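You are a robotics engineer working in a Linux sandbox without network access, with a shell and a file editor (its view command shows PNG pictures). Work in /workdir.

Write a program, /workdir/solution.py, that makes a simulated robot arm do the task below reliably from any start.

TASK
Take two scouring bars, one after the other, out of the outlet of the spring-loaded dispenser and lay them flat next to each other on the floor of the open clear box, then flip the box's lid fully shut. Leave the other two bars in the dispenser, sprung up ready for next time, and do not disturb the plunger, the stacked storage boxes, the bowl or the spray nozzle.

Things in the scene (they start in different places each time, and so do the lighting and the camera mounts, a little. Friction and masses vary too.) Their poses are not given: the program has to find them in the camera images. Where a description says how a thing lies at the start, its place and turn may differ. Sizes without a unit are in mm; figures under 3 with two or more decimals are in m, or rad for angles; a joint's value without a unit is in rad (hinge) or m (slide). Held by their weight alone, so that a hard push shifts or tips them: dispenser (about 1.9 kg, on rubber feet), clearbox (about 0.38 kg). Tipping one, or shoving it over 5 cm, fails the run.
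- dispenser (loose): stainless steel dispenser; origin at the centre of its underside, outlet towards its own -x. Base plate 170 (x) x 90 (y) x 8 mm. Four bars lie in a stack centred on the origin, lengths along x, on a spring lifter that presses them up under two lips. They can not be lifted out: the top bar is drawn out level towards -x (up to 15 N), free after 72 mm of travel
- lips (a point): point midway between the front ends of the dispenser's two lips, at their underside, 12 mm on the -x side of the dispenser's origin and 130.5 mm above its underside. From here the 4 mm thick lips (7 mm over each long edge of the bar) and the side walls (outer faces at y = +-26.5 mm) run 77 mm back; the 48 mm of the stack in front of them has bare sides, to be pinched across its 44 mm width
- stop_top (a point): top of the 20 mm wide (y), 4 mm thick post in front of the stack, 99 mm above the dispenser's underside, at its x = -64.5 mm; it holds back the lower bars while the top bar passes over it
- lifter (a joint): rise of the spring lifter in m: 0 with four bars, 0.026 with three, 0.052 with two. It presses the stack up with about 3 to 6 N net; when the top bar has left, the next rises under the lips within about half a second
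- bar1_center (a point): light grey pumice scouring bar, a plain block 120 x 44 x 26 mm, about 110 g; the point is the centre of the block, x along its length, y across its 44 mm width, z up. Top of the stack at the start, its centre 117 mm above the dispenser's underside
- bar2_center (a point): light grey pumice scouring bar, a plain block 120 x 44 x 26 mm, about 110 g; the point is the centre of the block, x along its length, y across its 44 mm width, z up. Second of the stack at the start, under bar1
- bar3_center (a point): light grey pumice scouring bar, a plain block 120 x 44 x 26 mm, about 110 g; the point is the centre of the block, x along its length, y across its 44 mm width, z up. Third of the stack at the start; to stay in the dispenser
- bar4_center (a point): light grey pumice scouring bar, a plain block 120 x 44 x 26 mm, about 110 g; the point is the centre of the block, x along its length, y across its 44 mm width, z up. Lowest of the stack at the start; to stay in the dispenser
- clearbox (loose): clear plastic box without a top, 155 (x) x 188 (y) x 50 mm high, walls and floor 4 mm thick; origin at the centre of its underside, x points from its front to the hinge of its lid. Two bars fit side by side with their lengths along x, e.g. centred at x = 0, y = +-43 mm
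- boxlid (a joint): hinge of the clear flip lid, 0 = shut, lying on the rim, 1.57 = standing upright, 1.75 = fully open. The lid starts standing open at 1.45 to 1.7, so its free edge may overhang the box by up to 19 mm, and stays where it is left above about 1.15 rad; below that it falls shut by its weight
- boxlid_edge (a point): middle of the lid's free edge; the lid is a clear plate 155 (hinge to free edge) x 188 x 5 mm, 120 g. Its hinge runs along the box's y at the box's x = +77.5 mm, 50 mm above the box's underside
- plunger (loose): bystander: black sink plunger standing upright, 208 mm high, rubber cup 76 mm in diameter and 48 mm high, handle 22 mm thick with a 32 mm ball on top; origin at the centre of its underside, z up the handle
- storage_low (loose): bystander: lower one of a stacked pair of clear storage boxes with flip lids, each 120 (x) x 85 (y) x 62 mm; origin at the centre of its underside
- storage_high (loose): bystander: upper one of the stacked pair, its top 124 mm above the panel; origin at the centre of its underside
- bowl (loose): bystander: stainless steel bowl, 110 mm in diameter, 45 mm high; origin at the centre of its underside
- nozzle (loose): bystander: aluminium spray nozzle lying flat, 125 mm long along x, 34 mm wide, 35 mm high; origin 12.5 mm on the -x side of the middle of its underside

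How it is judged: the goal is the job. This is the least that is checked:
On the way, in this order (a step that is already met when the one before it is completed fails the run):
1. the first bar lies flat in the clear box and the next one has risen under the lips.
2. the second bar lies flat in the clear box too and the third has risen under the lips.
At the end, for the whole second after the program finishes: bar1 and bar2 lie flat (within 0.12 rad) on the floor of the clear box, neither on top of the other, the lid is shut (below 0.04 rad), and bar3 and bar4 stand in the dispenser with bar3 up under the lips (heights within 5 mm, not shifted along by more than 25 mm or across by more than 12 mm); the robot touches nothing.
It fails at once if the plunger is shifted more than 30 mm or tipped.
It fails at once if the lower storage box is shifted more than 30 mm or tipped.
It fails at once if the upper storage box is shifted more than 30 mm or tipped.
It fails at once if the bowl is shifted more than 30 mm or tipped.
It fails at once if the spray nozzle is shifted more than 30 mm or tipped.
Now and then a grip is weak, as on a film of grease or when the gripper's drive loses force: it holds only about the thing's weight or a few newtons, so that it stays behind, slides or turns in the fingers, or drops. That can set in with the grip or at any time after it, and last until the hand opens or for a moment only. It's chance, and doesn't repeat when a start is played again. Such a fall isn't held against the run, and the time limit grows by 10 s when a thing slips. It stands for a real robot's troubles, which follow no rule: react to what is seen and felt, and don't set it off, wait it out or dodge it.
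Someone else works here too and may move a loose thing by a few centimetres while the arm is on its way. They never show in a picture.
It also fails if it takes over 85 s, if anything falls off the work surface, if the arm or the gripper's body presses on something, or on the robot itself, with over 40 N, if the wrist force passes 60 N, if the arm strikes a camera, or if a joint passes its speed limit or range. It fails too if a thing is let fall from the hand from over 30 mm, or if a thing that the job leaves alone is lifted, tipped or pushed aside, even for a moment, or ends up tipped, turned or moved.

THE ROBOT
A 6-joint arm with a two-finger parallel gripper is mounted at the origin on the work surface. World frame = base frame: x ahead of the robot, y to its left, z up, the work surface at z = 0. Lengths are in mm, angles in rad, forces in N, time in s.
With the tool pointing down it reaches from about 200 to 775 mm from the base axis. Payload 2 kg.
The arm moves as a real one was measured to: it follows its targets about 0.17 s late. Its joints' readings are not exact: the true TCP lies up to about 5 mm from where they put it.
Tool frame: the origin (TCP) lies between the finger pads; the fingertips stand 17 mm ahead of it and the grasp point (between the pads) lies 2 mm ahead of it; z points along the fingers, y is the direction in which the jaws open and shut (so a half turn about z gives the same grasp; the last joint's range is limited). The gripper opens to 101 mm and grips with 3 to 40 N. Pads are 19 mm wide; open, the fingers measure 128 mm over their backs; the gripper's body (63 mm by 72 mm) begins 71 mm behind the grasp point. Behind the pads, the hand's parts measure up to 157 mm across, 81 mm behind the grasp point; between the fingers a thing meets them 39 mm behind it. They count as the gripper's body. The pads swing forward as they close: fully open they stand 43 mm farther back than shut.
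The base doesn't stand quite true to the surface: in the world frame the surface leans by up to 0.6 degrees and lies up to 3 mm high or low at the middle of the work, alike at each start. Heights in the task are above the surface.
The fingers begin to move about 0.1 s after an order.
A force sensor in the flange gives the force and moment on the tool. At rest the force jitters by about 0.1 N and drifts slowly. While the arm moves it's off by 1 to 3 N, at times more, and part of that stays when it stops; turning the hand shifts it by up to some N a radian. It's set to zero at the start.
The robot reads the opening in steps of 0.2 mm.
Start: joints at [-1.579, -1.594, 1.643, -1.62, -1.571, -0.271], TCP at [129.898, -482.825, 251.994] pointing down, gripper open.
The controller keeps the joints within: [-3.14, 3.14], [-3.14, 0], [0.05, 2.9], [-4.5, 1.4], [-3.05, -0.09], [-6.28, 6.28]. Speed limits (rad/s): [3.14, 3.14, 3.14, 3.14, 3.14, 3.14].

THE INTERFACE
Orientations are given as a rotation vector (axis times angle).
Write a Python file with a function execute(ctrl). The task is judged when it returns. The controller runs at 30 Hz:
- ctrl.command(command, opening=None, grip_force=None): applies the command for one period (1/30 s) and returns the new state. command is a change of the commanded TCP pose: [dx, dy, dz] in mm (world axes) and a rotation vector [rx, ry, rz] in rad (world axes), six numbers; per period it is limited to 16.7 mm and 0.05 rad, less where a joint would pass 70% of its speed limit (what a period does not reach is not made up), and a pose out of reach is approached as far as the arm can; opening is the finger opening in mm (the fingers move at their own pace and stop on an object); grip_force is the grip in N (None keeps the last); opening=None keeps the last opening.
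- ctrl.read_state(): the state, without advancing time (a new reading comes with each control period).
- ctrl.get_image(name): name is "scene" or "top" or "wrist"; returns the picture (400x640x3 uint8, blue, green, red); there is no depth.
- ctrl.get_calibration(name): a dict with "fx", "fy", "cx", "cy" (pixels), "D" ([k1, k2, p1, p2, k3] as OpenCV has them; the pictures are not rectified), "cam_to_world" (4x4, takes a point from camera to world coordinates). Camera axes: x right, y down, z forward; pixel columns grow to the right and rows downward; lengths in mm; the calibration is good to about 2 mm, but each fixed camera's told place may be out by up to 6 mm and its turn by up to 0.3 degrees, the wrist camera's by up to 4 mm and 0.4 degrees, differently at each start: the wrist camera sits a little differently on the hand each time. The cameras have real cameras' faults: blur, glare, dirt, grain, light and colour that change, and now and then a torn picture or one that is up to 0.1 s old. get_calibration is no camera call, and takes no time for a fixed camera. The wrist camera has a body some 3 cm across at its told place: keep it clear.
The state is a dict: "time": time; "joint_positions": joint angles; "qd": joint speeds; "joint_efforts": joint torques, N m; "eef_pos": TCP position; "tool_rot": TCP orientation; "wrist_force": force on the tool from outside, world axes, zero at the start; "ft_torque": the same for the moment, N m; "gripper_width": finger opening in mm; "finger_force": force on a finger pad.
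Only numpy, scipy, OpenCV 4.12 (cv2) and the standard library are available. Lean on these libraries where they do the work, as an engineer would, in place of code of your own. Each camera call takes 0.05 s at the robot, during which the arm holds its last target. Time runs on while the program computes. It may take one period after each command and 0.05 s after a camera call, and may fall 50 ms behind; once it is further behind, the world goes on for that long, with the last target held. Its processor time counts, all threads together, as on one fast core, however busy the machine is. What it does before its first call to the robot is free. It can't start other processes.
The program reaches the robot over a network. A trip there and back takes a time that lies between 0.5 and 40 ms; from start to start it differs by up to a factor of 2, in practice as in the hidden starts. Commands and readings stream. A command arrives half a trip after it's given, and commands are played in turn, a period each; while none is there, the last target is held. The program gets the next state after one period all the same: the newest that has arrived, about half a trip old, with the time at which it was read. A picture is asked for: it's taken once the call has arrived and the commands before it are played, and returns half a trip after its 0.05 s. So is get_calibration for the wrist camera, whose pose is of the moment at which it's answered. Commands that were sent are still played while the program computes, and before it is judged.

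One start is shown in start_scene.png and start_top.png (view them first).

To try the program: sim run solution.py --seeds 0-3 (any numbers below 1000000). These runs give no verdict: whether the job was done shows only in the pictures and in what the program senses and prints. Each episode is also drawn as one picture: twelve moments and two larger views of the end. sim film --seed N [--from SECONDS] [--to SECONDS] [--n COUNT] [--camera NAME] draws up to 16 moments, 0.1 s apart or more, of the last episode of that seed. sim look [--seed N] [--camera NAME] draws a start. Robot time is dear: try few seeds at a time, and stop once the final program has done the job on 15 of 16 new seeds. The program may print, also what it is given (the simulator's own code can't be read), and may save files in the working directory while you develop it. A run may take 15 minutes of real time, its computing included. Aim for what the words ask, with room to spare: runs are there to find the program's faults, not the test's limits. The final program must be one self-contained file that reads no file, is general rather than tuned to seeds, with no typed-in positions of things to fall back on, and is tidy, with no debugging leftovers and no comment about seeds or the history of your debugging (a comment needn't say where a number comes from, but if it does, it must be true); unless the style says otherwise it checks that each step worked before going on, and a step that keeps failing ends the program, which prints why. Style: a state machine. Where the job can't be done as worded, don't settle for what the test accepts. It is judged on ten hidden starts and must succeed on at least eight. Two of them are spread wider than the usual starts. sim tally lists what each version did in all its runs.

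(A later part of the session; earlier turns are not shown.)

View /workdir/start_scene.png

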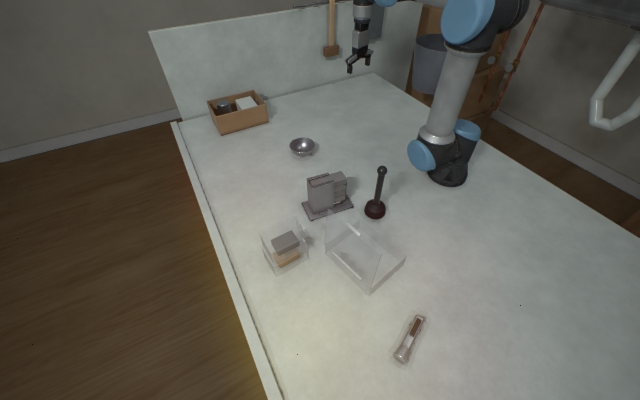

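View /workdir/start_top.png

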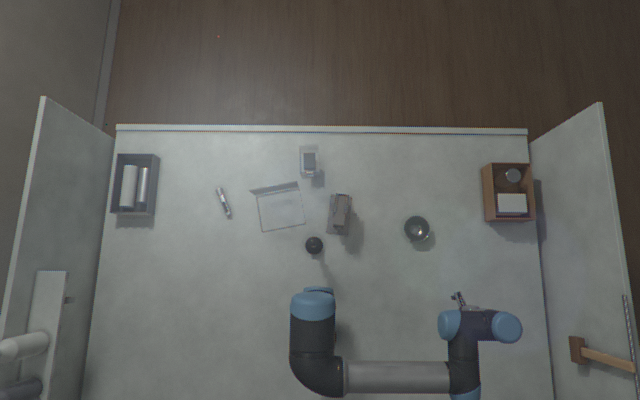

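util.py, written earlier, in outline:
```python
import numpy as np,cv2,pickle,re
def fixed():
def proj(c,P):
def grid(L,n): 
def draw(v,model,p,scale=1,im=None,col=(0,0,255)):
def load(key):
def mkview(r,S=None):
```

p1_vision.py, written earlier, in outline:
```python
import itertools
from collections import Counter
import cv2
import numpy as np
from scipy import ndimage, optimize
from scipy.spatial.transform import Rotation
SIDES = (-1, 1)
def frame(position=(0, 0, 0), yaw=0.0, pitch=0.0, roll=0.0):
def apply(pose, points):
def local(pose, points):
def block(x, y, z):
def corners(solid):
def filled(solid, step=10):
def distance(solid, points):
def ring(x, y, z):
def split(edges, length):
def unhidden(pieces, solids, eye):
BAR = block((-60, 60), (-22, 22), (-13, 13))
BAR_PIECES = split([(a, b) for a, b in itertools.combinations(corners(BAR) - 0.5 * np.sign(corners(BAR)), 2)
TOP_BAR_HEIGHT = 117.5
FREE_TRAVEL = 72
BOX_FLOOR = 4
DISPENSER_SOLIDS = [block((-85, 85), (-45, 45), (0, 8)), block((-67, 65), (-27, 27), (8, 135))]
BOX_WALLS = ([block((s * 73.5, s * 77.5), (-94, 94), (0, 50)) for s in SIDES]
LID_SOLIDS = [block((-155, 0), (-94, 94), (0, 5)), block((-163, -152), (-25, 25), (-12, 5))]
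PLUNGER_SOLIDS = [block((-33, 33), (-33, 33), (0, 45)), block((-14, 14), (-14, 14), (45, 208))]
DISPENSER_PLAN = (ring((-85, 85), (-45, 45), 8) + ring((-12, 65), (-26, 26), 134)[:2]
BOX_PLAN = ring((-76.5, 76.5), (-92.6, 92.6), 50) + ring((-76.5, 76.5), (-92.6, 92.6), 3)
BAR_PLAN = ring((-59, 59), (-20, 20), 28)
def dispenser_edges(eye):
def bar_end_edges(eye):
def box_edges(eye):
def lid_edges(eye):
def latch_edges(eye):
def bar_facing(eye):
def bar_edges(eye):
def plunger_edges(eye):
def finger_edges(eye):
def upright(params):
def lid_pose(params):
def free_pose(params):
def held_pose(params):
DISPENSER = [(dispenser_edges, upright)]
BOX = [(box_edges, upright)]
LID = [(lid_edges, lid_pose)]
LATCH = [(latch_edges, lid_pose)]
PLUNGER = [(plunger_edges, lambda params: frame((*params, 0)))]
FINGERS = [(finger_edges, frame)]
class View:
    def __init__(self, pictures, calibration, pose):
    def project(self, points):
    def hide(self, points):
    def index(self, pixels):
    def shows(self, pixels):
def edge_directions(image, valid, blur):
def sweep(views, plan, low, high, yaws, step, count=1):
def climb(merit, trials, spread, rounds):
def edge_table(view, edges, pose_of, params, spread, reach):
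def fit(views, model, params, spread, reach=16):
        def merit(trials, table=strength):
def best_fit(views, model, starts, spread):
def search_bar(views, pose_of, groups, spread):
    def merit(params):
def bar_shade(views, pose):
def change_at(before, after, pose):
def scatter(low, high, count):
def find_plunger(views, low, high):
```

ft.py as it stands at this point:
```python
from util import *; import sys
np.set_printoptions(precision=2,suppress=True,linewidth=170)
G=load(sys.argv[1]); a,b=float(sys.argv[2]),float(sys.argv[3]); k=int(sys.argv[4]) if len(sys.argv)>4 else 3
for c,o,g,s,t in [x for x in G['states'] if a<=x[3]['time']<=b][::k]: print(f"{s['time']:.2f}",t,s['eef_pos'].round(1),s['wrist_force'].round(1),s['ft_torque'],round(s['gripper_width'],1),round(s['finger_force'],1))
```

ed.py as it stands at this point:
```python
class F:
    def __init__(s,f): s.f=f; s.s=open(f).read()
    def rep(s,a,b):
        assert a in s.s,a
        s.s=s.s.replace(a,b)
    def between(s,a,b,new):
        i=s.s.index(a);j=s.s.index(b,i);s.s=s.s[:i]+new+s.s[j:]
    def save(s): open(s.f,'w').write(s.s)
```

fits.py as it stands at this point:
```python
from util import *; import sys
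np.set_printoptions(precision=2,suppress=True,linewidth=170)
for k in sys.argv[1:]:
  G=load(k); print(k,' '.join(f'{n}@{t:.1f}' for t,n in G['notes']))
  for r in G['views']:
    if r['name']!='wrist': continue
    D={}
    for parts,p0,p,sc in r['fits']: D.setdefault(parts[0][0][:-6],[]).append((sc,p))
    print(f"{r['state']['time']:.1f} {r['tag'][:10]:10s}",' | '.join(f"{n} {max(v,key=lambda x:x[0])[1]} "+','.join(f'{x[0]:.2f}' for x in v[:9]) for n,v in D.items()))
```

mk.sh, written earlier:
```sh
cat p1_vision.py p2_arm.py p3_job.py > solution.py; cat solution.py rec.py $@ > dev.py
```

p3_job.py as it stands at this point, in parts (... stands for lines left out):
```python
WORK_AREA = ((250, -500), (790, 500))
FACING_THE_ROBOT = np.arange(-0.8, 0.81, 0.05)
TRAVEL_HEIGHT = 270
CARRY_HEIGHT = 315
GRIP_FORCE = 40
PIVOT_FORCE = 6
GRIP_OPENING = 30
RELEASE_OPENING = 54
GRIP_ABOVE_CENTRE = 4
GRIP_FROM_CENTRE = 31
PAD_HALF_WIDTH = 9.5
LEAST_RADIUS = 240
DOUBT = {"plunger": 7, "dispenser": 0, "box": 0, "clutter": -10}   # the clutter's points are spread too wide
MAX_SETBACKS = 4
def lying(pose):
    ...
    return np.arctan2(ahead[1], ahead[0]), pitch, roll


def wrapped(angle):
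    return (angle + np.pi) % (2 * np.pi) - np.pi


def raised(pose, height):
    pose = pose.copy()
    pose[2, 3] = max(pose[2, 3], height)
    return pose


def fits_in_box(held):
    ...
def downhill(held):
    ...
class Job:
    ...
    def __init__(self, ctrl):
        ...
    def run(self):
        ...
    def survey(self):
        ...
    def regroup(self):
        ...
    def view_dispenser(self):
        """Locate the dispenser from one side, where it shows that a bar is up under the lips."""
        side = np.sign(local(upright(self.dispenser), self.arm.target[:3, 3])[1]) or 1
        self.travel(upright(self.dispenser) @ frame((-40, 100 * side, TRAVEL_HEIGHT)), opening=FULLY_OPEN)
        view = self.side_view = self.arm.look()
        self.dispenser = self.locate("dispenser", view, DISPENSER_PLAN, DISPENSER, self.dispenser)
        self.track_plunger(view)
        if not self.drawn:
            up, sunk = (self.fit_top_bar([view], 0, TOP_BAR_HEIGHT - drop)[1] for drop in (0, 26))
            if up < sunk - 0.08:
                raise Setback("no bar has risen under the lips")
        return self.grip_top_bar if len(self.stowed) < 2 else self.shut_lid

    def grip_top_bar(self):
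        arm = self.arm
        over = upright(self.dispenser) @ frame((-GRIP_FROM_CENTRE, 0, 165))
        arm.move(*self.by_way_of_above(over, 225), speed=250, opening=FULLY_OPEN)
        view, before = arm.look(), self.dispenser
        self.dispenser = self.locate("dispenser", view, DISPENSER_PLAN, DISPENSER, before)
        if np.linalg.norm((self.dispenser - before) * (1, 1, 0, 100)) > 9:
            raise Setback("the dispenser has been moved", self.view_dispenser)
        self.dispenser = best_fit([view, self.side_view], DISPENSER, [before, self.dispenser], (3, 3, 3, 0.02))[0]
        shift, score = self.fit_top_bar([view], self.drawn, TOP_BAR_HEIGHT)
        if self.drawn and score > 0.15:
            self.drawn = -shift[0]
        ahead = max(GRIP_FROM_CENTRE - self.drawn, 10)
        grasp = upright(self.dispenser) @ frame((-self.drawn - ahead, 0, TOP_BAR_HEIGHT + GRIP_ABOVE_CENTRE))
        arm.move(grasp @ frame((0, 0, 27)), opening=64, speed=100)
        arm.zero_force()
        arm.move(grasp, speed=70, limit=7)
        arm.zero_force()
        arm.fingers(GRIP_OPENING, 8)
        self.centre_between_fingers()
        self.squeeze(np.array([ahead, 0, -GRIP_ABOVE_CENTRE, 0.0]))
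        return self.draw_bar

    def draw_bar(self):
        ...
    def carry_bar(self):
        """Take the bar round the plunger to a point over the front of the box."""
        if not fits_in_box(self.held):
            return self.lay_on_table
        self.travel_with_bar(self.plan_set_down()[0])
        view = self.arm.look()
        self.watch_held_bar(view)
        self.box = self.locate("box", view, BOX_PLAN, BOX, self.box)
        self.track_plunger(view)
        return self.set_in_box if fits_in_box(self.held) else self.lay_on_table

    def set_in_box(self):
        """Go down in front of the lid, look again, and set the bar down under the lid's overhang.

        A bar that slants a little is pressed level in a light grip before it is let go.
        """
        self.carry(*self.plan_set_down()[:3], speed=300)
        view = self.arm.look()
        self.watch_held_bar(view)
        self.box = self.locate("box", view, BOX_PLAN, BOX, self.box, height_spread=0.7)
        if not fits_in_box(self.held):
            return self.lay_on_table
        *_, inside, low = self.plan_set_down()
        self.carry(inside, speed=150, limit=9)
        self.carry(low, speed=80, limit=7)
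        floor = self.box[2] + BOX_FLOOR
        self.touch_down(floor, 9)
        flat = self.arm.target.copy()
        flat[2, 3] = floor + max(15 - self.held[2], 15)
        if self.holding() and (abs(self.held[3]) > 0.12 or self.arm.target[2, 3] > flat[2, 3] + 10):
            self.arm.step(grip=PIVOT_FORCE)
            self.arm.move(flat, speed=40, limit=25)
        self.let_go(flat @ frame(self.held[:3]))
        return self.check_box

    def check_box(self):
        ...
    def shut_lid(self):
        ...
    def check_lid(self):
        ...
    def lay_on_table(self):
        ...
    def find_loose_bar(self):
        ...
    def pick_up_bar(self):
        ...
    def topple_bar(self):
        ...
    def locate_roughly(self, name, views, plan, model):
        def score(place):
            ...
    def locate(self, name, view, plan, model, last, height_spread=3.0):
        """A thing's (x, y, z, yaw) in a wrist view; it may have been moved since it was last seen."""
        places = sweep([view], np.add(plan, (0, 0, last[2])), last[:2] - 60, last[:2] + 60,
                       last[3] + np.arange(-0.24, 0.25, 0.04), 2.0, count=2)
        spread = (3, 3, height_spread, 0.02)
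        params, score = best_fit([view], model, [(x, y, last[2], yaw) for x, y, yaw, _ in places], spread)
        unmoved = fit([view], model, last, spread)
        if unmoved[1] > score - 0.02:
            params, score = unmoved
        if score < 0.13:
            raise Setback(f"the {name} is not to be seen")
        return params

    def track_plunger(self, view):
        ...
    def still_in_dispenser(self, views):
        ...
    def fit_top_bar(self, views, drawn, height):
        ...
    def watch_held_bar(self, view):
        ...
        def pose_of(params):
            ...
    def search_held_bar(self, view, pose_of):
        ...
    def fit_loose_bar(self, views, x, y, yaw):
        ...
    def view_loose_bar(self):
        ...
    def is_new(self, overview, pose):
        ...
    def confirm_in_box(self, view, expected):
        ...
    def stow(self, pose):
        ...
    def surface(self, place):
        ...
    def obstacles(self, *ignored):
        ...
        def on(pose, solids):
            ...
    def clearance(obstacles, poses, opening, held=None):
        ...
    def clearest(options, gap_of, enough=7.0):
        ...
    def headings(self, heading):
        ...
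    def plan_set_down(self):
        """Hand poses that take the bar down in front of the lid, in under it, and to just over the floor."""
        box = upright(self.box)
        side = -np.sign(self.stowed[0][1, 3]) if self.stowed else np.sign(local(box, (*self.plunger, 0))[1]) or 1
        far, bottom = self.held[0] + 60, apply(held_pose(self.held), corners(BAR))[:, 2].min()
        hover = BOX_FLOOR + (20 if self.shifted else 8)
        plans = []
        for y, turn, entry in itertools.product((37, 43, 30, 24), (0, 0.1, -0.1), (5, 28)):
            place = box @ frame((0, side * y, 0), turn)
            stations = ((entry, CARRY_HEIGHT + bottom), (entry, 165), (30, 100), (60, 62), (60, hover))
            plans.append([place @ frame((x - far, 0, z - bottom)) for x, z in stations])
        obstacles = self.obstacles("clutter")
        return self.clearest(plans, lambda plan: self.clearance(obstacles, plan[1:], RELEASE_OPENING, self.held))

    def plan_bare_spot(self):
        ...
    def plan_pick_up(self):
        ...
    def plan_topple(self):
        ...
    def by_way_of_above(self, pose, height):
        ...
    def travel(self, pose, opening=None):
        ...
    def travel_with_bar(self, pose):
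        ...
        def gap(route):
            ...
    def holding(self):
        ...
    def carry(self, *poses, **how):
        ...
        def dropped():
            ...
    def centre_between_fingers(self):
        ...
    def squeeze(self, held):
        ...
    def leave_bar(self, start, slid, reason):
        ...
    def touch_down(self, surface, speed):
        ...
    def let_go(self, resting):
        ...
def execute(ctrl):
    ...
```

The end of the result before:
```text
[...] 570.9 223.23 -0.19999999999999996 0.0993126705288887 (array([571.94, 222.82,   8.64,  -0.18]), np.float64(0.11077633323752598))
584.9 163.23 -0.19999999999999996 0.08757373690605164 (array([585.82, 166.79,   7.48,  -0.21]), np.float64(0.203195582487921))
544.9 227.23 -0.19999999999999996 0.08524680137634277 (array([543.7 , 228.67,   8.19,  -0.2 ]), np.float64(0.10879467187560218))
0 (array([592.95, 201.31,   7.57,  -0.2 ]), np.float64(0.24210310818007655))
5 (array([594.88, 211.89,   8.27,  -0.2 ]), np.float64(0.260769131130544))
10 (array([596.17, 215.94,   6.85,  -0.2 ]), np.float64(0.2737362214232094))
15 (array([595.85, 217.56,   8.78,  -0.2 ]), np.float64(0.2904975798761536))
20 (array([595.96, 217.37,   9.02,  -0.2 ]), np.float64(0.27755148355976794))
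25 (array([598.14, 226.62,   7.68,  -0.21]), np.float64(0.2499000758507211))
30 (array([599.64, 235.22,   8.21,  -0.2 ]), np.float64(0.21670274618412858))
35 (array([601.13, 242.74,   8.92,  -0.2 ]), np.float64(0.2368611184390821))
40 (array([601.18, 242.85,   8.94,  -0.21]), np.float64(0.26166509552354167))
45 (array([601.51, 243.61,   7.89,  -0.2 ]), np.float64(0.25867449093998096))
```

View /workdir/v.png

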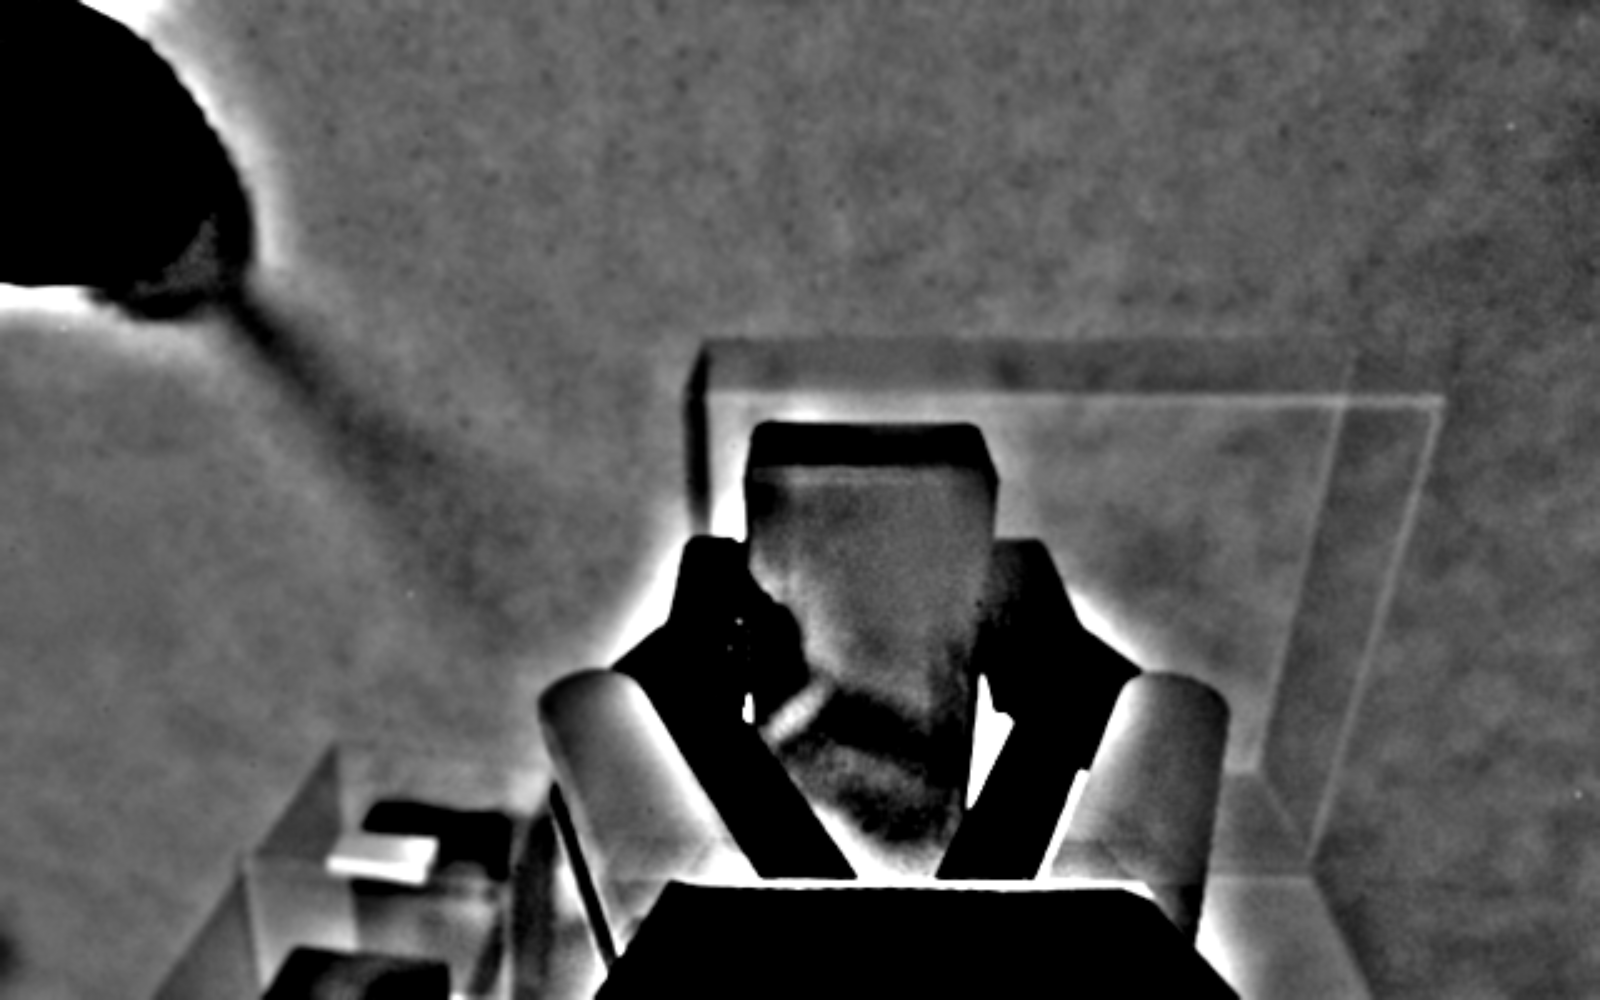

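```bash
cd /workdir; cat > tloc.py <<'E'
from util import *; import p1_vision as S, glob, os, sys
from multiprocessing import Pool
np.set_printoptions(precision=2,suppress=True,linewidth=200)
def job(f):
    out=[]
    try: G=load(f)
    except Exception: return out
    for r in G['views']:
        if r['name']!='wrist': continue
        for nm,plan,model in (('box_edges',S.BOX_PLAN,S.BOX),('dispenser_edges',S.DISPENSER_PLAN,S.DISPENSER)):
            F=[x for x in r['fits'] if x[0][0][0]==nm and len(x[0])==1]
            if len(F)<3: continue
            ref=max(F[:3],key=lambda x:x[3])[2]
            if f.startswith('d/run/248362_22104') and r['tag']=='set_in_box': ref=np.array([595.9,217.5,7.8,-.2])
            v=mkview(r)
            rng=np.random.default_rng(int(ref[0]*100)); a=rng.uniform(0,6.28); d=rng.uniform(10,40)
            last=ref+[d*np.cos(a),d*np.sin(a),0,rng.uniform(-.1,.1)]
            P=S.sweep([v],np.add(plan,(0,0,last[2])),last[:2]-60,last[:2]+60,last[3]+np.arange(-.24,.25,.04),2.,count=3)
            C=[]
            for x,y,yaw,s in P:
                p,sc=S.fit([v],model,(x,y,last[2],yaw),(3,3,.7 if r['tag']=='set_in_box' else 3,.02)); C.append((np.linalg.norm(p[:2]-ref[:2]),s,sc))
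            out.append((f,r['tag'],nm,r['state']['time'],np.array(C)))
    return out
if __name__=='__main__':
    fs=sorted(glob.glob('d/run/*.pkl'),key=os.path.getmtime)[-40:]
    R=sum(Pool(8).map(job,fs),[]); pickle.dump(R,open('tloc.pkl','wb'))
    from collections import defaultdict
    D=defaultdict(list)
    for f,tag,nm,t,C in R:
        ok=C[:,0]<5
        if not ok.any(): print('MISS',f,tag,nm,round(t,1),C.ravel()); continue
        if ok.all(): continue
        m=lambda s:s[ok].max()-s[~ok].max()
        D[tag,nm].append((m(C[:,1]),m(C[:,2]),m(C[:,1]+C[:,2]),m(2*C[:,1]+C[:,2]),C[ok,1].max(),C[~ok,1].max()))
    for k,v in D.items(): v=np.array(v); print(k,len(v),'min',v.min(0),'5%',np.percentile(v,5,0),'med',np.median(v,0),'max',v.max(0)[-1:])
E
nproc; time OMP_NUM_THREADS=1 python3 tloc.py; sim tally | tail -40
```

```text
4
MISS d/run/237668_19323.pkl view_dispenser dispenser_edges 22.4 [ 5.57  0.43  0.32 19.53  0.22  0.14 19.33  0.22  0.11]
MISS d/run/237668_19323.pkl view_dispenser dispenser_edges 41.7 [ 6.07  0.42  0.29 18.89  0.24  0.12 35.57  0.21  0.11]
MISS d/run/233341_19333.pkl view_dispenser dispenser_edges 24.4 [ 5.12  0.38  0.39 68.59  0.25  0.05 18.62  0.24  0.11]
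('view_dispenser', 'dispenser_edges') 58 min [0.12 0.13 0.31 0.43 0.38 0.2 ] 5% [0.14 0.14 0.33 0.51 0.4  0.21] med [0.2  0.22 0.43 0.63 0.45 0.25] max [0.37]
('grip_top_bar', 'dispenser_edges') 47 min [0.05 0.05 0.11 0.17 0.41 0.28] 5% [0.09 0.08 0.26 0.37 0.41 0.29] med [0.16 0.17 0.33 0.48 0.51 0.36] max [0.45]
('carry_bar', 'box_edges') 37 min [0.09 0.14 0.29 0.39 0.31 0.17] 5% [0.11 0.17 0.3  0.41 0.33 0.18] med [0.15 0.25 0.4  0.56 0.38 0.23] max [0.3]
('set_in_box', 'box_edges') 36 min [ 0.02 -0.02  0.05  0.08  0.12  0.09] 5% [0.03 0.03 0.09 0.16 0.14 0.1 ] med [0.08 0.14 0.23 0.31 0.23 0.15] max [0.24]
('check_box', 'box_edges') 35 min [0.18 0.06 0.28 0.47 0.49 0.28] 5% [0.19 0.09 0.29 0.5  0.5  0.31] med [0.23 0.19 0.44 0.67 0.59 0.34] max [0.41]
('shut_lid', 'box_edges') 17 min [0.21 0.11 0.33 0.54 0.47 0.26] 5% [0.21 0.13 0.35 0.57 0.5  0.28] med [0.24 0.2  0.46 0.71 0.58 0.34] max [0.41]
('check_lid', 'box_edges') 17 min [0.16 0.08 0.27 0.43 0.4  0.24] 5% [0.16 0.08 0.29 0.45 0.42 0.24] med [0.19 0.13 0.32 0.52 0.49 0.3 ] max [0.36]
version 1, probe.py: 1 runs, on seeds 1; peak wrist force 0 N, highest fall 0 mm, largest shift of a thing to be left alone 0 mm
version 2, probe2.py: 24 runs, on seeds 0-23; peak wrist force 0 N, highest fall 0 mm, largest shift of a thing to be left alone 0 mm
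version 3, probe3.py: 3 runs, on seeds 2,11-12; peak wrist force 1 N, highest fall 0 mm, largest shift of a thing to be left alone 0 mm
version 4, dev.py: 2 runs, on seeds 2-3; peak wrist force 47 N, highest fall 2 mm, largest shift of a thing to be left alone 0 mm
version 5, dev.py: 4 runs, on seeds 0-3; peak wrist force 13 N, highest fall 0 mm, largest shift of a thing to be left alone 0 mm
version 6, dev.py: 4 runs, on seeds 4-7; peak wrist force 9 N, highest fall 0 mm, largest shift of a thing to be left alone 0 mm
version 7, dev.py: 3 runs, on seeds 8-10; peak wrist force 42 N, highest fall 222 mm, largest shift of a thing to be left alone 0 mm
version 8, dev.py: 3 runs, on seeds 9,11-12; peak wrist force 42 N, highest fall 223 mm, largest shift of a thing to be left alone 0 mm
version 9, dev.py: 3 runs, on seeds 11,13-14; peak wrist force 5 N, highest fall 202 mm, largest shift of a thing to be left alone 0 mm
version 10, dev.py: 2 runs, on seeds 11,14; peak wrist force 5 N, highest fall 167 mm, largest shift of a thing to be left alone 0 mm
version 11, dev.py: 3 runs, on seeds 11,14-15; peak wrist force 11 N, highest fall 186 mm, largest shift of a thing to be left alone 0 mm
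version 12, dev.py: 8 runs, on seeds 24-31; peak wrist force 61 N, highest fall 1 mm, largest shift of a thing to be left alone 0 mm
The program as it stands hasn't run.

real	0m13.151s
user	0m42.385s
sys	0m3.670s
```

```bash
cd /workdir; grep -rh -i "moved\|someone" /tmp/bash_jobs.$UID/*/stdout 2>/dev/null | grep -v "raise\|params\|\"\"\"\|moved =\|moved)\|unmoved" | cut -c1-260 | sort | uniq | head -30; python3 ft.py 247559 12.4 14 3;  python3 ft.py 258591 13 14.6 3
```

```text
12.53 set_in_box [323.3 203.8 314.9] [-3.7 -1.1 -1.4] [0.   0.17 0.03] 42.7 47.9
12.63 set_in_box [323.1 203.8 315. ] [-3.2 -1.  -1.3] [-0.    0.14  0.01] 42.7 47.9
12.73 set_in_box [321.5 204.  315.3] [-3.3 -0.8 -0.6] [0.02 0.11 0.01] 42.7 47.9
12.83 set_in_box [318.3 204.4 310.7] [-3.6 -0.8  1.3] [0.03 0.18 0.01] 42.7 47.9
12.93 set_in_box [316.2 204.7 294.5] [-4.  -0.8  1. ] [0.02 0.19 0.01] 42.7 47.9
13.03 set_in_box [315.4 204.8 270.3] [-4.1 -0.8 -0.3] [ 0.02  0.19 -0.  ] 42.7 47.9
13.13 set_in_box [315.3 204.9 243.1] [-3.2 -1.  -0.2] [0.02 0.18 0.01] 42.7 47.9
13.23 set_in_box [316.2 204.7 215.1] [-2.7 -0.6 -0.4] [0.04 0.24 0.02] 42.7 47.9
13.33 set_in_box [320.3 204.  187. ] [-3.5  0.1 -1.4] [0.03 0.26 0.01] 42.7 47.9
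13.43 set_in_box [327.6 202.7 159.9] [-3.4 -0.3 -0.9] [0.04 0.14 0.  ] 42.7 47.9
13.53 set_in_box [333.8 201.2 139.3] [-2.8 -0.6 -2.3] [0.01 0.11 0.01] 42.7 47.9
13.63 set_in_box [336.9 200.5 129.1] [-3.1 -0.  -1.6] [0.02 0.13 0.01] 42.7 47.9
13.73 set_in_box [338.2 200.2 125.7] [-3.6 -0.2 -1.1] [0.02 0.16 0.01] 42.7 47.9
13.83 set_in_box [338.6 200.1 124.6] [-3.6 -0.5 -1. ] [0.02 0.15 0.  ] 42.7 47.9
13.93 set_in_box [338.7 200.1 124.3] [-3.5 -0.3 -1.1] [0.02 0.18 0.01] 42.7 47.9
13.06 set_in_box [331.5 148.4 314.9] [ 2.3  0.4 -1.3] [0.04 0.03 0.03] 42.9 48.1
13.16 set_in_box [331.4 148.3 315. ] [ 2.2  0.4 -1.6] [0.07 0.04 0.03] 42.9 48.1
13.26 set_in_box [331.4 147.5 314. ] [ 2.   0.7 -0.3] [0.07 0.03 0.02] 42.9 48.1
13.36 set_in_box [331.4 146.1 305.5] [ 2.   0.9 -0.2] [0.04 0.01 0.05] 42.9 48.1
13.46 set_in_box [331.4 145.3 285.9] [ 2.9 -0.2 -0.2] [0.03 0.03 0.04] 42.9 48.1
13.56 set_in_box [331.5 145.  260.4] [ 1.7  0.2 -1.4] [0.05 0.01 0.05] 42.9 48.1
13.66 set_in_box [331.8 144.9 232.8] [ 1.6  0.6 -1.5] [0.05 0.04 0.05] 42.9 48.1
13.76 set_in_box [333.5 144.5 204.7] [ 1.2  1.5 -0.9] [0.07 0.1  0.06] 42.9 48.1
13.86 set_in_box [339.  143.1 176.7] [ 2.2 -0.2 -0.4] [0.06 0.08 0.04] 42.9 48.1
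13.96 set_in_box [346.3 141.2 151. ] [ 1.5  1.2 -1.3] [ 0.03 -0.03  0.06] 42.9 48.1
14.06 set_in_box [351.3 139.6 133.8] [ 2.2  0.3 -2.1] [ 0.04 -0.04  0.06] 42.9 48.1
14.16 set_in_box [353.6 139.  126.5] [ 2.4  1.2 -1.1] [ 0.03 -0.01  0.05] 42.9 48.1
14.26 set_in_box [354.5 138.8 124.1] [ 1.8  0.9 -1.7] [0.05 0.01 0.05] 42.9 48.1
14.36 set_in_box [354.8 138.7 123.4] [ 2.1  1.  -1.3] [0.05 0.02 0.07] 42.9 48.1
14.46 set_in_box [354.9 138.7 123.2] [ 2.3  1.3 -1.4] [0.05 0.02 0.07] 42.9 48.1
```

```bash
cd /workdir; python3 - <<'E'
from ed import F
f=F('p3_job.py')
f.rep('''        params, score = best_fit([view], model, [(x, y, last[2], yaw) for x, y, yaw, _ in places], spread)
        unmoved = fit([view], model, last, spread)
        if unmoved[1] > score - 0.02:
            params, score = unmoved
''','''        fits = [fit([view], model, (x, y, last[2], yaw), spread) for x, y, yaw, _ in places]
        params, score = fits[np.argmax(places[:, 3] + [score for _, score in fits])]
        if not moved(last, params):
            unmoved = fit([view], model, last, spread)
            if unmoved[1] > score - 0.02:
                params, score = unmoved
''')
f.rep('''def raised(pose''','''def moved(before, after):
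    """Whether two places (x, y, z, yaw) of a thing differ by more than two views of it would."""
    return np.linalg.norm((after - before) * (1, 1, 0, 100)) > 9


def raised(pose''')
f.rep('if np.linalg.norm((self.dispenser - before) * (1, 1, 0, 100)) > 9:','if moved(before, self.dispenser):')
f.rep('''        view = self.arm.look()
        self.watch_held_bar(view)
        self.box = self.locate("box", view, BOX_PLAN, BOX, self.box, height_spread=0.7)
        if not fits_in_box(self.held):
            return self.lay_on_table
        *_, inside, low = self.plan_set_down()
        self.carry(inside, speed=150, limit=9)
        self.carry(low, speed=80, limit=7)
''','''        view, before = self.arm.look(), self.box
        self.watch_held_bar(view)
        self.box = self.locate("box", view, BOX_PLAN, BOX, before, height_spread=0.7)
        if not fits_in_box(self.held):
            return self.lay_on_table
        top, entry, _, over_rim, under_rim, low = self.plan_set_down()
        if moved(before, self.box):
            self.carry(entry, top, speed=350)
            raise Setback("the box has been moved", self.carry_bar)
        self.carry(over_rim, speed=150, limit=9)
        self.arm.zero_force()
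        self.carry(under_rim, speed=17, limit=4.5)
        self.carry(low, speed=70, limit=7)
''')
f.rep('(30, 100), (60, 62), (60, hover))','(30, 100), (60, 57), (60, 35), (60, hover))')
f.rep('''        """Go down in front of the lid, look again, and set the bar down under the lid's overhang.

        A bar that slants a little is pressed level in a light grip before it is let go.''','''        """Go down in front of the lid, look again, creep past the rim and set the bar down.

        A bar that slants a little is pressed level in a light grip before it is let go.''')
f.rep('in under it, and to just over the floor','in under it, and down to near the floor')
f.save()
E
sed -n '/def track_plunger/,/def watch_held_bar/p' p3_job.py; sh mk.sh; sim run dev.py --seeds 31,24,27
```

```text
    def track_plunger(self, view):
        place, score = fit([view], PLUNGER, self.plunger, (10, 10), reach=30)
        if score > 0.3:
            self.plunger = place

    def still_in_dispenser(self, views):
        """Whether a bar that was drawn nearly free still sticks out from under the lips."""
        shift, score = max((self.fit_top_bar(views, drawn, TOP_BAR_HEIGHT) for drawn in range(42, 80, 9)),
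                           key=lambda found: found[1])
        if score > 0.22:
            self.drawn, self.loose = -shift[0], None
        return score > 0.22

    def fit_top_bar(self, views, drawn, height):
        model = [(bar_end_edges, lambda place: upright(self.dispenser) @ frame(place))]
        return fit(views, model, (-drawn, 0, height), (4, 1, 1))

    def watch_held_bar(self, view):
seed 31: ran (60.1 s, 1.13 s of it while the program computed)
  peaks (forces smoothed over 0.04 s; joint_speed as a share of its limit): {'wrist_N': 5.79, 'joint_speed': 0.49}; upsets: ['clearbox was moved 18 mm at 13.9 s']
  printed:
    16.2 s, set_in_box: the box has been moved
    Done: two bars lie in the box, the lid is shut and the next bar is up.
    LOG d/run/248362_22648.pkl
seed 24: ran (58.44 s, 1.14 s of it while the program computed)
  peaks (forces smoothed over 0.04 s; joint_speed as a share of its limit): {'wrist_N': 8.64, 'joint_speed': 0.5}; upsets: ['clearbox was moved 35 mm at 13.6 s']
  printed:
    16.0 s, set_in_box: the box has been moved
    Done: two bars lie in the box, the lid is shut and the next bar is up.
    LOG d/run/258591_22627.pkl
seed 27: ran (67.77 s, 1.47 s of it while the program computed)
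  peaks (forces smoothed over 0.04 s; joint_speed as a share of its limit): {'wrist_N': 7.87, 'joint_speed': 0.49}; upsets: ['clearbox was moved 32 mm at 12.8 s']
  printed:
      option 2 gap 1.3 draw_bar
    15.4 s, set_in_box: the box has been moved
      option 2 gap 6.8 draw_bar
    32.9 s, draw_bar: the grip went weak
      option 1 gap 12.5 draw_bar
    38.4 s, draw_bar: the bar slid out of the fingers
      option 2 gap 6.5 draw_bar
    Done: two bars lie in the box, the lid is shut and the next bar is up.
    LOG d/run/247559_22880.pkl
seed 24 drawn, picture: /workdir/pics/film_63_24.png
seed 27 drawn, picture: /workdir/pics/film_63_27.png
seed 31 drawn, picture: /workdir/pics/film_63_31.png
3 run
```

View /workdir/pics/film_63_27.png

```bash
cd /workdir; python3 fits.py 247559 | cut -c1-400; python3 ft.py 247559 31 39.5 3; python3 -m pyflakes solution.py 2>&1 | head; awk 'length>120' solution.py; python3 - <<'E'
import re,ast,collections
s=open('solution.py').read()
names=[n.name for n in ast.walk(ast.parse(s)) if isinstance(n,(ast.FunctionDef,ast.ClassDef))]+re.findall(r'^([A-Z_]+) =',s,re.M)
print([n for n in names if len(re.findall(r'\b'+n+r'\b',s))<2])
for fn in ast.walk(ast.parse(s)):
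    if isinstance(fn,ast.FunctionDef):
        st={n.id for n in ast.walk(fn) if isinstance(n,ast.Name) and isinstance(n.ctx,ast.Store)}|{a.arg for a in fn.args.args}
        ld={n.id for n in ast.walk(fn) if isinstance(n,ast.Name) and isinstance(n.ctx,ast.Load)}
        if st-ld-{'_','self'}: print(fn.name,st-ld-{'_'})
E
```

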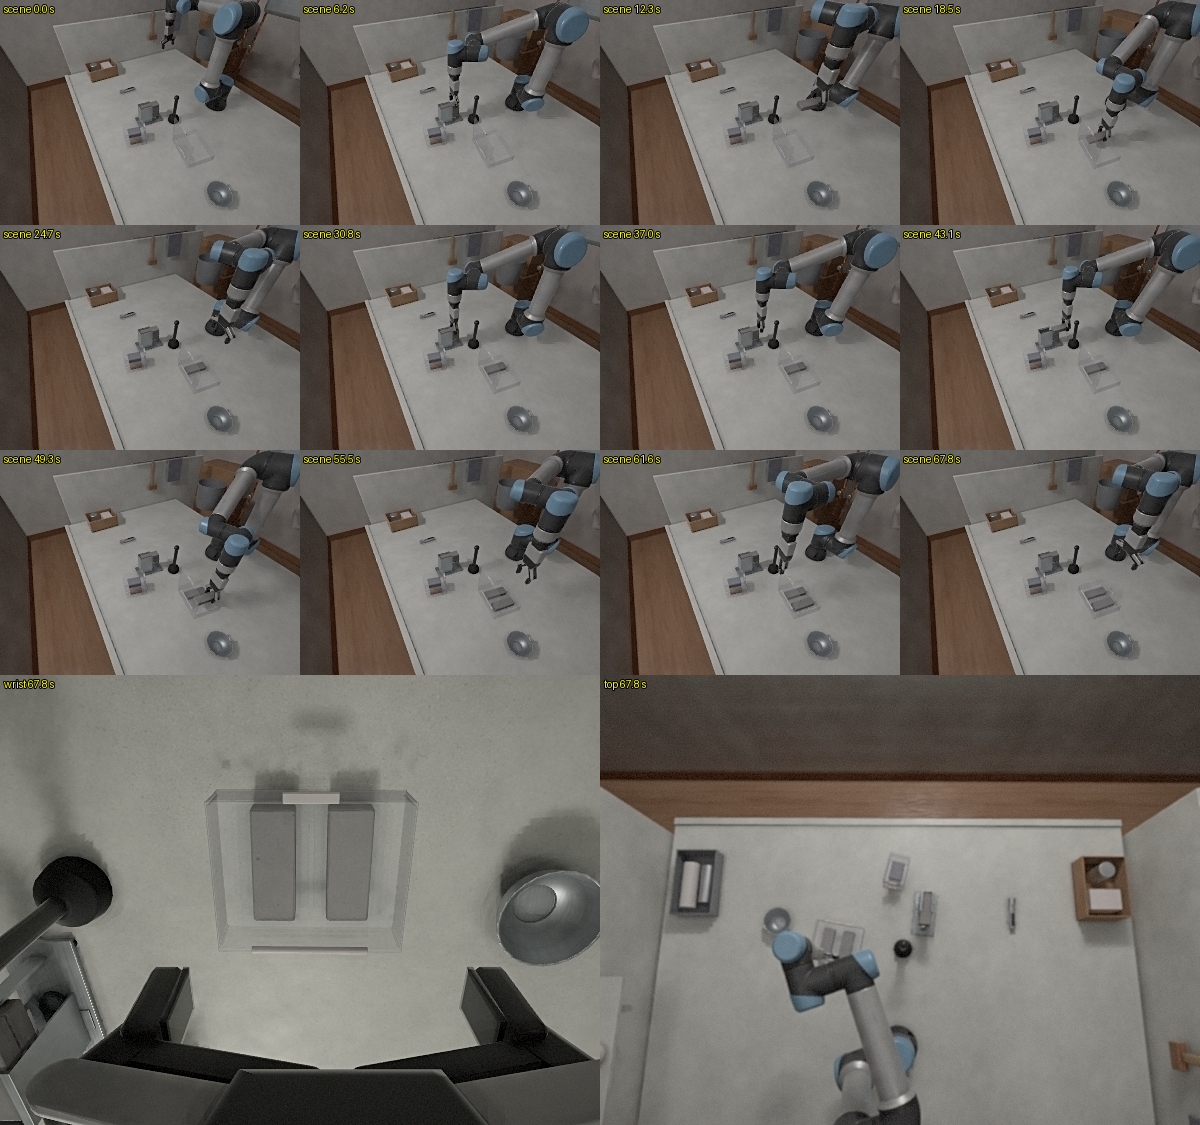

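```text
247559 survey@0.0 view_dispenser@0.0 grip_top_bar@3.6 draw_bar@7.4 carry_bar@10.5 set_in_box@12.3 carry_bar@15.4 set_in_box@15.9 check_box@22.8 view_dispenser@25.2 grip_top_bar@26.9 draw_bar@31.0 grip_top_bar@32.9 draw_bar@36.2 grip_top_bar@38.4 draw_bar@41.7 carry_bar@44.8 set_in_box@46.8 check_box@54.0 view_dispenser@56.4 shut_lid@58.1 check_lid@64.1
3.6 view_dispe dispenser [ 507.3  -103.26    0.29   -0.1 ] 0.40,0.06,0.38,0.38,0.38 | plunger [368.25 -17.5 ] 0.32 | bar_end [  0.33  -0.2  117.93] 0.29,0.19
5.0 grip_top_b dispenser [ 506.87 -103.74   -0.04   -0.11] 0.41,0.16,0.41,0.38,0.38 | bar_end [  0.58  -0.39 118.18] 0.39
12.3 carry_bar  bar_end [31.08 -0.21 -4.69  0.03] 0.52 | box [405.65 225.3    7.15  -0.18] 0.57,0.27 | plunger [365.2  -12.53] 0.26
14.0 set_in_box bar_end [31.17 -0.23 -4.82  0.02] 0.52 | box [379.71 240.55   6.15  -0.18] 0.47,0.29
15.9 carry_bar  bar_end [31.1  -0.21 -4.88  0.04] 0.52 | box [378.42 243.4    7.45  -0.18] 0.59,0.32,0.58 | plunger [364.47 -12.43] 0.30
17.4 set_in_box bar_end [31.13 -0.23 -4.73  0.02] 0.52 | box [378.67 240.88   6.49  -0.19] 0.38,0.30,0.38
25.2 check_box  box [378.91 243.24   7.04  -0.18] 0.54,0.28,0.54 | bar [369.01 207.63  22.88   2.95  -0.02   0.01] 0.52,0.53
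26.9 view_dispe dispenser [ 506.98 -102.39   -2.5    -0.1 ] 0.46,0.11,0.46,0.32,0.32,0.33,0.32,0.32,0.32 | plunger [367.7  -17.91] 0.18 | bar_end [  0.46   0.02 117.58] 0.36,0.10
28.5 grip_top_b dispenser [ 507.27 -103.9    -0.44   -0.11] 0.39,0.14,0.39,0.32,0.32 | bar_end [  0.64  -0.63 119.57] 0.32
33.7 grip_top_b dispenser [ 506.36 -103.71    0.4    -0.11] 0.39,0.14,0.39,0.33,0.32 | bar_end [-26.14   2.14 118.02] 0.08
39.3 grip_top_b dispenser [ 506.11 -103.67    0.68   -0.11] 0.39,0.14,0.39,0.32,0.32 | bar_end [  1.11   0.24 120.15] 0.33
46.8 carry_bar  bar_end [31.8  -0.11 -2.71  0.04] 0.48 | box [378.32 244.23   4.53  -0.18] 0.50,0.29,0.51 | plunger [362.12 -12.04] 0.26
48.4 set_in_box bar_end [32.06 -0.   -2.75  0.04] 0.50 | box [379.19 242.72   3.9   -0.18] 0.34,0.15,0.34
56.4 check_box  box [378.76 243.64   6.12  -0.18] 0.48,0.28,0.48 | bar [381.64 281.89  22.59   2.97  -0.02  -0.  ] 0.51,0.53
58.1 view_dispe dispenser [ 507.48 -102.79   -3.6    -0.1 ] 0.40,0.15,0.40 | plunger [367.28 -16.47] 0.17 | bar_end [  0.66   0.14 117.93] 0.33,0.12
59.9 shut_lid   box [379.19 243.55   6.17  -0.18] 0.50,0.30,0.50 | bar [368.86 208.56  22.67  -0.19   0.02   0.01] 0.44,0.47,0.44,0.43
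66.3 check_lid  box [379.25 243.79   7.5   -0.18] 0.38,0.22,0.38 | latch [379.17 242.47   7.29  -0.18  -0.  ] 0.51 | lid [378.7  243.65   7.06  -0.18   1.13] 0.09,0.06,0.04,0.03
31.01 draw_bar [ 476.9 -100.1  117.9] [-2.8 -1.6  0.6] [-0.04 -0.06 -0.06] 43.5 23.0
31.11 draw_bar [ 476.6 -100.   118. ] [-1.1 -1.4 -0.3] [-0.08 -0.59 -0.06] 43.5 23.1
31.21 draw_bar [474.3 -99.8 117.9] [-0.8 -1.4  0.6] [-0.01 -0.64 -0.05] 43.5 23.0
31.31 draw_bar [469.4 -99.3 118. ] [-0.2 -1.4  0.2] [-0.03 -0.61 -0.06] 43.5 23.0
31.41 draw_bar [463.  -98.6 118. ] [-0.5 -1.4  0.1] [-0.01 -0.58 -0.05] 43.5 23.0
31.51 draw_bar [456.  -97.9 118. ] [-0.9 -0.8  0.4] [ 0.03 -0.58 -0.04] 43.5 22.9
31.61 draw_bar [448.9 -97.2 118. ] [-1.4 -0.8  0.4] [ 0.1  -0.46 -0.01] 43.5 20.5
31.71 draw_bar [442.4 -96.5 118.1] [-3.9 -0.9  0. ] [ 0.   -0.11  0.01] 43.3 21.9
31.81 draw_bar [443.8 -96.6 118.1] [-3.  -1.2 -0.1] [-0.    0.08  0.02] 46.3 0.0
31.91 draw_bar [445.6 -96.8 118. ] [-4.  -0.7  0.4] [0.01 0.13 0.01] 58.9 0.0
32.01 draw_bar [446.2 -96.9 118. ] [-3.9 -0.4  0. ] [-0.    0.13  0.01] 64.1 0.0
32.11 draw_bar [446.4 -96.9 118. ] [-3.6 -1.   0.1] [-0.    0.14  0.01] 64.1 0.0
32.21 draw_bar [446.4 -96.8 118.7] [-3.7 -1.  -1. ] [-0.    0.12  0.01] 64.1 0.0
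32.31 draw_bar [446.3 -96.8 125.4] [-4.2 -1.4 -1.7] [-0.01  0.12  0.01] 64.1 0.0
32.41 draw_bar [446.6 -96.9 138.9] [-3.8 -1.  -0.6] [-0.01  0.12  0.  ] 64.1 0.0
32.51 draw_bar [446.9 -97.1 153.3] [-3.4 -0.4  1. ] [0.01 0.12 0.  ] 64.1 0.0
32.61 draw_bar [446.8 -97.1 161.1] [-3.7 -0.6  0.1] [-0.01  0.12 -0.  ] 64.1 0.0
32.71 draw_bar [446.7 -97.  163.8] [-3.2 -0.9 -0.5] [-0.02  0.12  0.  ] 64.1 0.0
32.81 draw_bar [446.6 -96.9 164.6] [-2.9 -0.5 -0.4] [-0.    0.11  0.01] 64.1 0.0
32.91 draw_bar [446.5 -96.9 164.9] [-3.2 -0.6 -0.5] [0.   0.11 0.01] 64.1 0.0
33.01 grip_top_bar [446.6 -96.9 165. ] [-3.6 -0.6 -0.7] [0.01 0.15 0.02] 64.1 0.0
33.11 grip_top_bar [449.8 -97.2 164.7] [-4.8 -0.7  0.7] [0.03 0.3  0.02] 75.4 0.0
33.21 grip_top_bar [460.4 -98.4 163.6] [-4.1 -0.7 -0.2] [-0.    0.13  0.01] 87.3 0.0
33.31 grip_top_bar [470.3 -99.4 162.3] [-3.5 -0.2 -0.1] [0.   0.03 0.01] 96.4 0.0
33.41 grip_top_bar [474.6 -99.8 161.6] [-3.8 -0.3  0.4] [0.   0.07 0.01] 100.8 0.0
33.51 grip_top_bar [476.1 -99.9 161.4] [-4.  -0.6 -0.1] [-0.01  0.11  0.01] 100.8 0.0
33.61 grip_top_bar [ 476.6 -100.   161.4] [-3.8 -0.5  0.1] [0.   0.14 0.01] 100.8 0.0
33.93 grip_top_bar [ 476.7 -100.   161.1] [-4.1 -0.6  0.7] [-0.01  0.12  0.01] 100.8 0.0
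34.03 grip_top_bar [475.6 -99.9 157.7] [-3.6 -0.6  0.7] [-0.    0.1   0.02] 94.5 0.0
34.13 grip_top_bar [473.2 -99.6 151. ] [-3.4 -0.9  0.4] [0.   0.13 0.01] 84.8 0.0
34.23 grip_top_bar [471.3 -99.4 146.2] [-3.8 -0.6  0.1] [-0.    0.14  0.02] 71.7 0.0
34.33 grip_top_bar [470.7 -99.4 144.4] [-3.4 -0.2  0.2] [0.01 0.13 0.02] 64.1 0.0
34.43 grip_top_bar [470.5 -99.3 143.9] [-3.7 -0.6  0.2] [-0.    0.12  0.  ] 64.1 0.0
34.53 grip_top_bar [470.5 -99.3 143.7] [-3.2 -0.3  0.4] [0.   0.11 0.  ] 64.1 0.0
34.63 grip_top_bar [470.5 -99.3 143.6] [-3.1 -0.7  0.4] [0.01 0.12 0.01] 64.1 0.0
34.73 grip_top_bar [470.6 -99.4 142.1] [-3.2 -0.7  1. ] [-0.    0.11  0.01] 64.1 0.0
34.83 grip_top_bar [470.6 -99.4 137.5] [-3.5 -0.1  0.7] [0.   0.12 0.01] 64.1 0.0
34.93 grip_top_bar [470.5 -99.4 131.5] [-2.7 -0.3  0.2] [0.01 0.1  0.01] 64.1 0.0
35.03 grip_top_bar [470.5 -99.4 125. ] [-3.4 -1.2  0.2] [0.01 0.11 0.02] 64.1 0.0
35.13 grip_top_bar [470.4 -99.3 119.7] [-3.2 -0.7 -0.1] [0.01 0.12 0.02] 64.1 0.0
35.23 grip_top_bar [470.4 -99.3 117.6] [-3.  -0.4  0.3] [0.   0.12 0.  ] 64.1 0.0
35.33 grip_top_bar [470.4 -99.3 116.9] [-3.7 -0.5  0.7] [0.   0.11 0.01] 64.1 0.0
35.43 grip_top_bar [470.5 -99.3 116.7] [-3.1 -0.4  0.6] [-0.01  0.12  0.01] 64.1 0.0
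35.53 grip_top_bar [470.5 -99.3 116.6] [-3.3 -0.6  0.5] [-0.    0.12  0.01] 64.1 0.0
35.63 grip_top_bar [470.5 -99.3 116.6] [-3.2 -0.7  0.7] [0.   0.11 0.01] 64.1 0.0
35.73 grip_top_bar [470.5 -99.3 116.6] [-3.3 -0.6  0.2] [0.   0.11 0.02] 52.6 0.0
35.83 grip_top_bar [470.5 -99.4 116.7] [-4.5 -0.3  3.6] [0.15 0.49 0.01] 43.8 13.1
35.93 grip_top_bar [470.5 -99.4 116.8] [-4.6 -0.2  4.3] [0.22 0.55 0.01] 43.0 48.4
36.03 grip_top_bar [470.5 -99.4 116.8] [-4.2  0.1  4.1] [0.19 0.52 0.01] 43.0 48.4
36.13 grip_top_bar [470.5 -99.3 116.7] [-2.3 -1.1 -0.5] [ 0.04 -0.17 -0.06] 43.5 27.0
36.23 draw_bar [470.5 -99.3 116.6] [-2.7 -0.8  0.5] [ 0.08 -0.09 -0.05] 43.5 22.6
36.33 draw_bar [470.3 -99.3 116.7] [-0.8 -1.   0.1] [ 0.05 -0.58 -0.04] 43.5 22.5
36.43 draw_bar [468.  -99.1 116.7] [-0.6 -0.7 -0. ] [ 0.1  -0.62 -0.03] 43.5 22.5
36.53 draw_bar [463.  -98.6 116.7] [-1.  -1.4 -0.2] [ 0.12 -0.59 -0.02] 43.5 22.4
36.63 draw_bar [456.6 -97.9 116.7] [-1.3 -0.8 -0.2] [ 0.15 -0.57 -0.03] 43.5 22.4
36.73 draw_bar [449.7 -97.2 116.8] [-1.2 -0.7  0.2] [ 0.21 -0.47 -0.  ] 43.5 20.2
36.83 draw_bar [442.6 -96.4 116.8] [-1.2 -1.1  0.6] [ 0.2  -0.49  0.01] 43.3 21.4
36.93 draw_bar [435.4 -95.8 116.8] [-2.9 -0.3  0.2] [-0.01  0.09 -0.  ] 38.2 0.0
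37.03 draw_bar [428.7 -95.  116.7] [-5.1 -0.7  0.3] [0.05 0.48 0.01] 30.0 0.0
37.13 draw_bar [430.3 -95.2 116.8] [-3.1 -0.8 -0.2] [-0.01  0.09  0.01] 33.0 0.0
37.23 draw_bar [432.  -95.4 116.7] [-3.3 -0.7  0.5] [0.01 0.11 0.01] 45.5 0.0
37.33 draw_bar [432.6 -95.5 116.7] [-3.2 -0.6  0.2] [-0.01  0.13  0.02] 58.2 0.0
37.43 draw_bar [432.8 -95.5 116.7] [-3.2 -0.5  0.2] [-0.01  0.12  0.01] 63.9 0.0
37.53 draw_bar [432.8 -95.5 116.7] [-3.5 -0.9 -0.2] [-0.01  0.12  0.01] 64.1 0.0
37.63 draw_bar [432.8 -95.5 117.2] [-3.5 -1.  -0.6] [-0.01  0.12  0.01] 64.1 0.0
37.73 draw_bar [432.7 -95.4 122.7] [-3.5 -0.4 -1. ] [0.   0.11 0.02] 64.1 0.0
37.83 draw_bar [432.9 -95.5 135.6] [-3.8 -0.8 -0.3] [-0.02  0.11  0.  ] 64.1 0.0
37.93 draw_bar [433.2 -95.7 150.6] [-3.2 -0.8  0.4] [-0.    0.11  0.01] 64.1 0.0
38.03 draw_bar [433.2 -95.7 160. ] [-3.5 -0.2  0.5] [-0.01  0.13  0.02] 64.1 0.0
38.13 draw_bar [433.  -95.6 163.4] [-3.3 -0.5  0.3] [-0.    0.11  0.02] 64.1 0.0
38.23 draw_bar [432.9 -95.5 164.5] [-3.6 -0.8 -0.1] [-0.02  0.11  0.01] 64.1 0.0
38.33 draw_bar [432.9 -95.5 164.8] [-3.4 -0.8 -0.1] [0.01 0.11 0.01] 64.1 0.0
38.43 grip_top_bar [432.9 -95.5 165. ] [-3.3 -0.7 -0.3] [-0.01  0.13  0.  ] 64.1 0.0
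38.53 grip_top_bar [434.3 -95.6 164.8] [-4.3 -0.5  0.8] [0.02 0.27 0.02] 71.1 0.0
38.63 grip_top_bar [442.8 -96.6 164.1] [-4.7 -0.1  0.4] [0.02 0.27 0.01] 83.5 0.0
38.73 grip_top_bar [457.9 -98.3 162.6] [-3.7 -0.  -0.1] [-0.02  0.07  0.01] 93.7 0.0
38.83 grip_top_bar [469.5 -99.4 161. ] [-2.6 -0.5  0.8] [-0.    0.01  0.01] 100.3 0.0
38.93 grip_top_bar [474.4 -99.8 160.3] [-3.2 -0.9 -0.1] [-0.01  0.05  0.01] 100.8 0.0
39.03 grip_top_bar [476.1 -99.9 160.2] [-3.8 -0.4 -0.1] [-0.    0.12  0.01] 100.8 0.0
39.13 grip_top_bar [ 476.6 -100.   160.1] [-4.1 -0.8  0. ] [0.   0.12 0.01] 100.8 0.0
39.45 grip_top_bar [ 476.9 -100.   160.1] [-3.8 -0.8  0.4] [-0.01  0.13  0.02] 100.8 0.0
['execute']
bar_end_edges {'eye'}
box_edges {'eye'}
lid_edges {'eye'}
latch_edges {'eye'}
finger_edges {'eye'}
sweep {'scores'}
```

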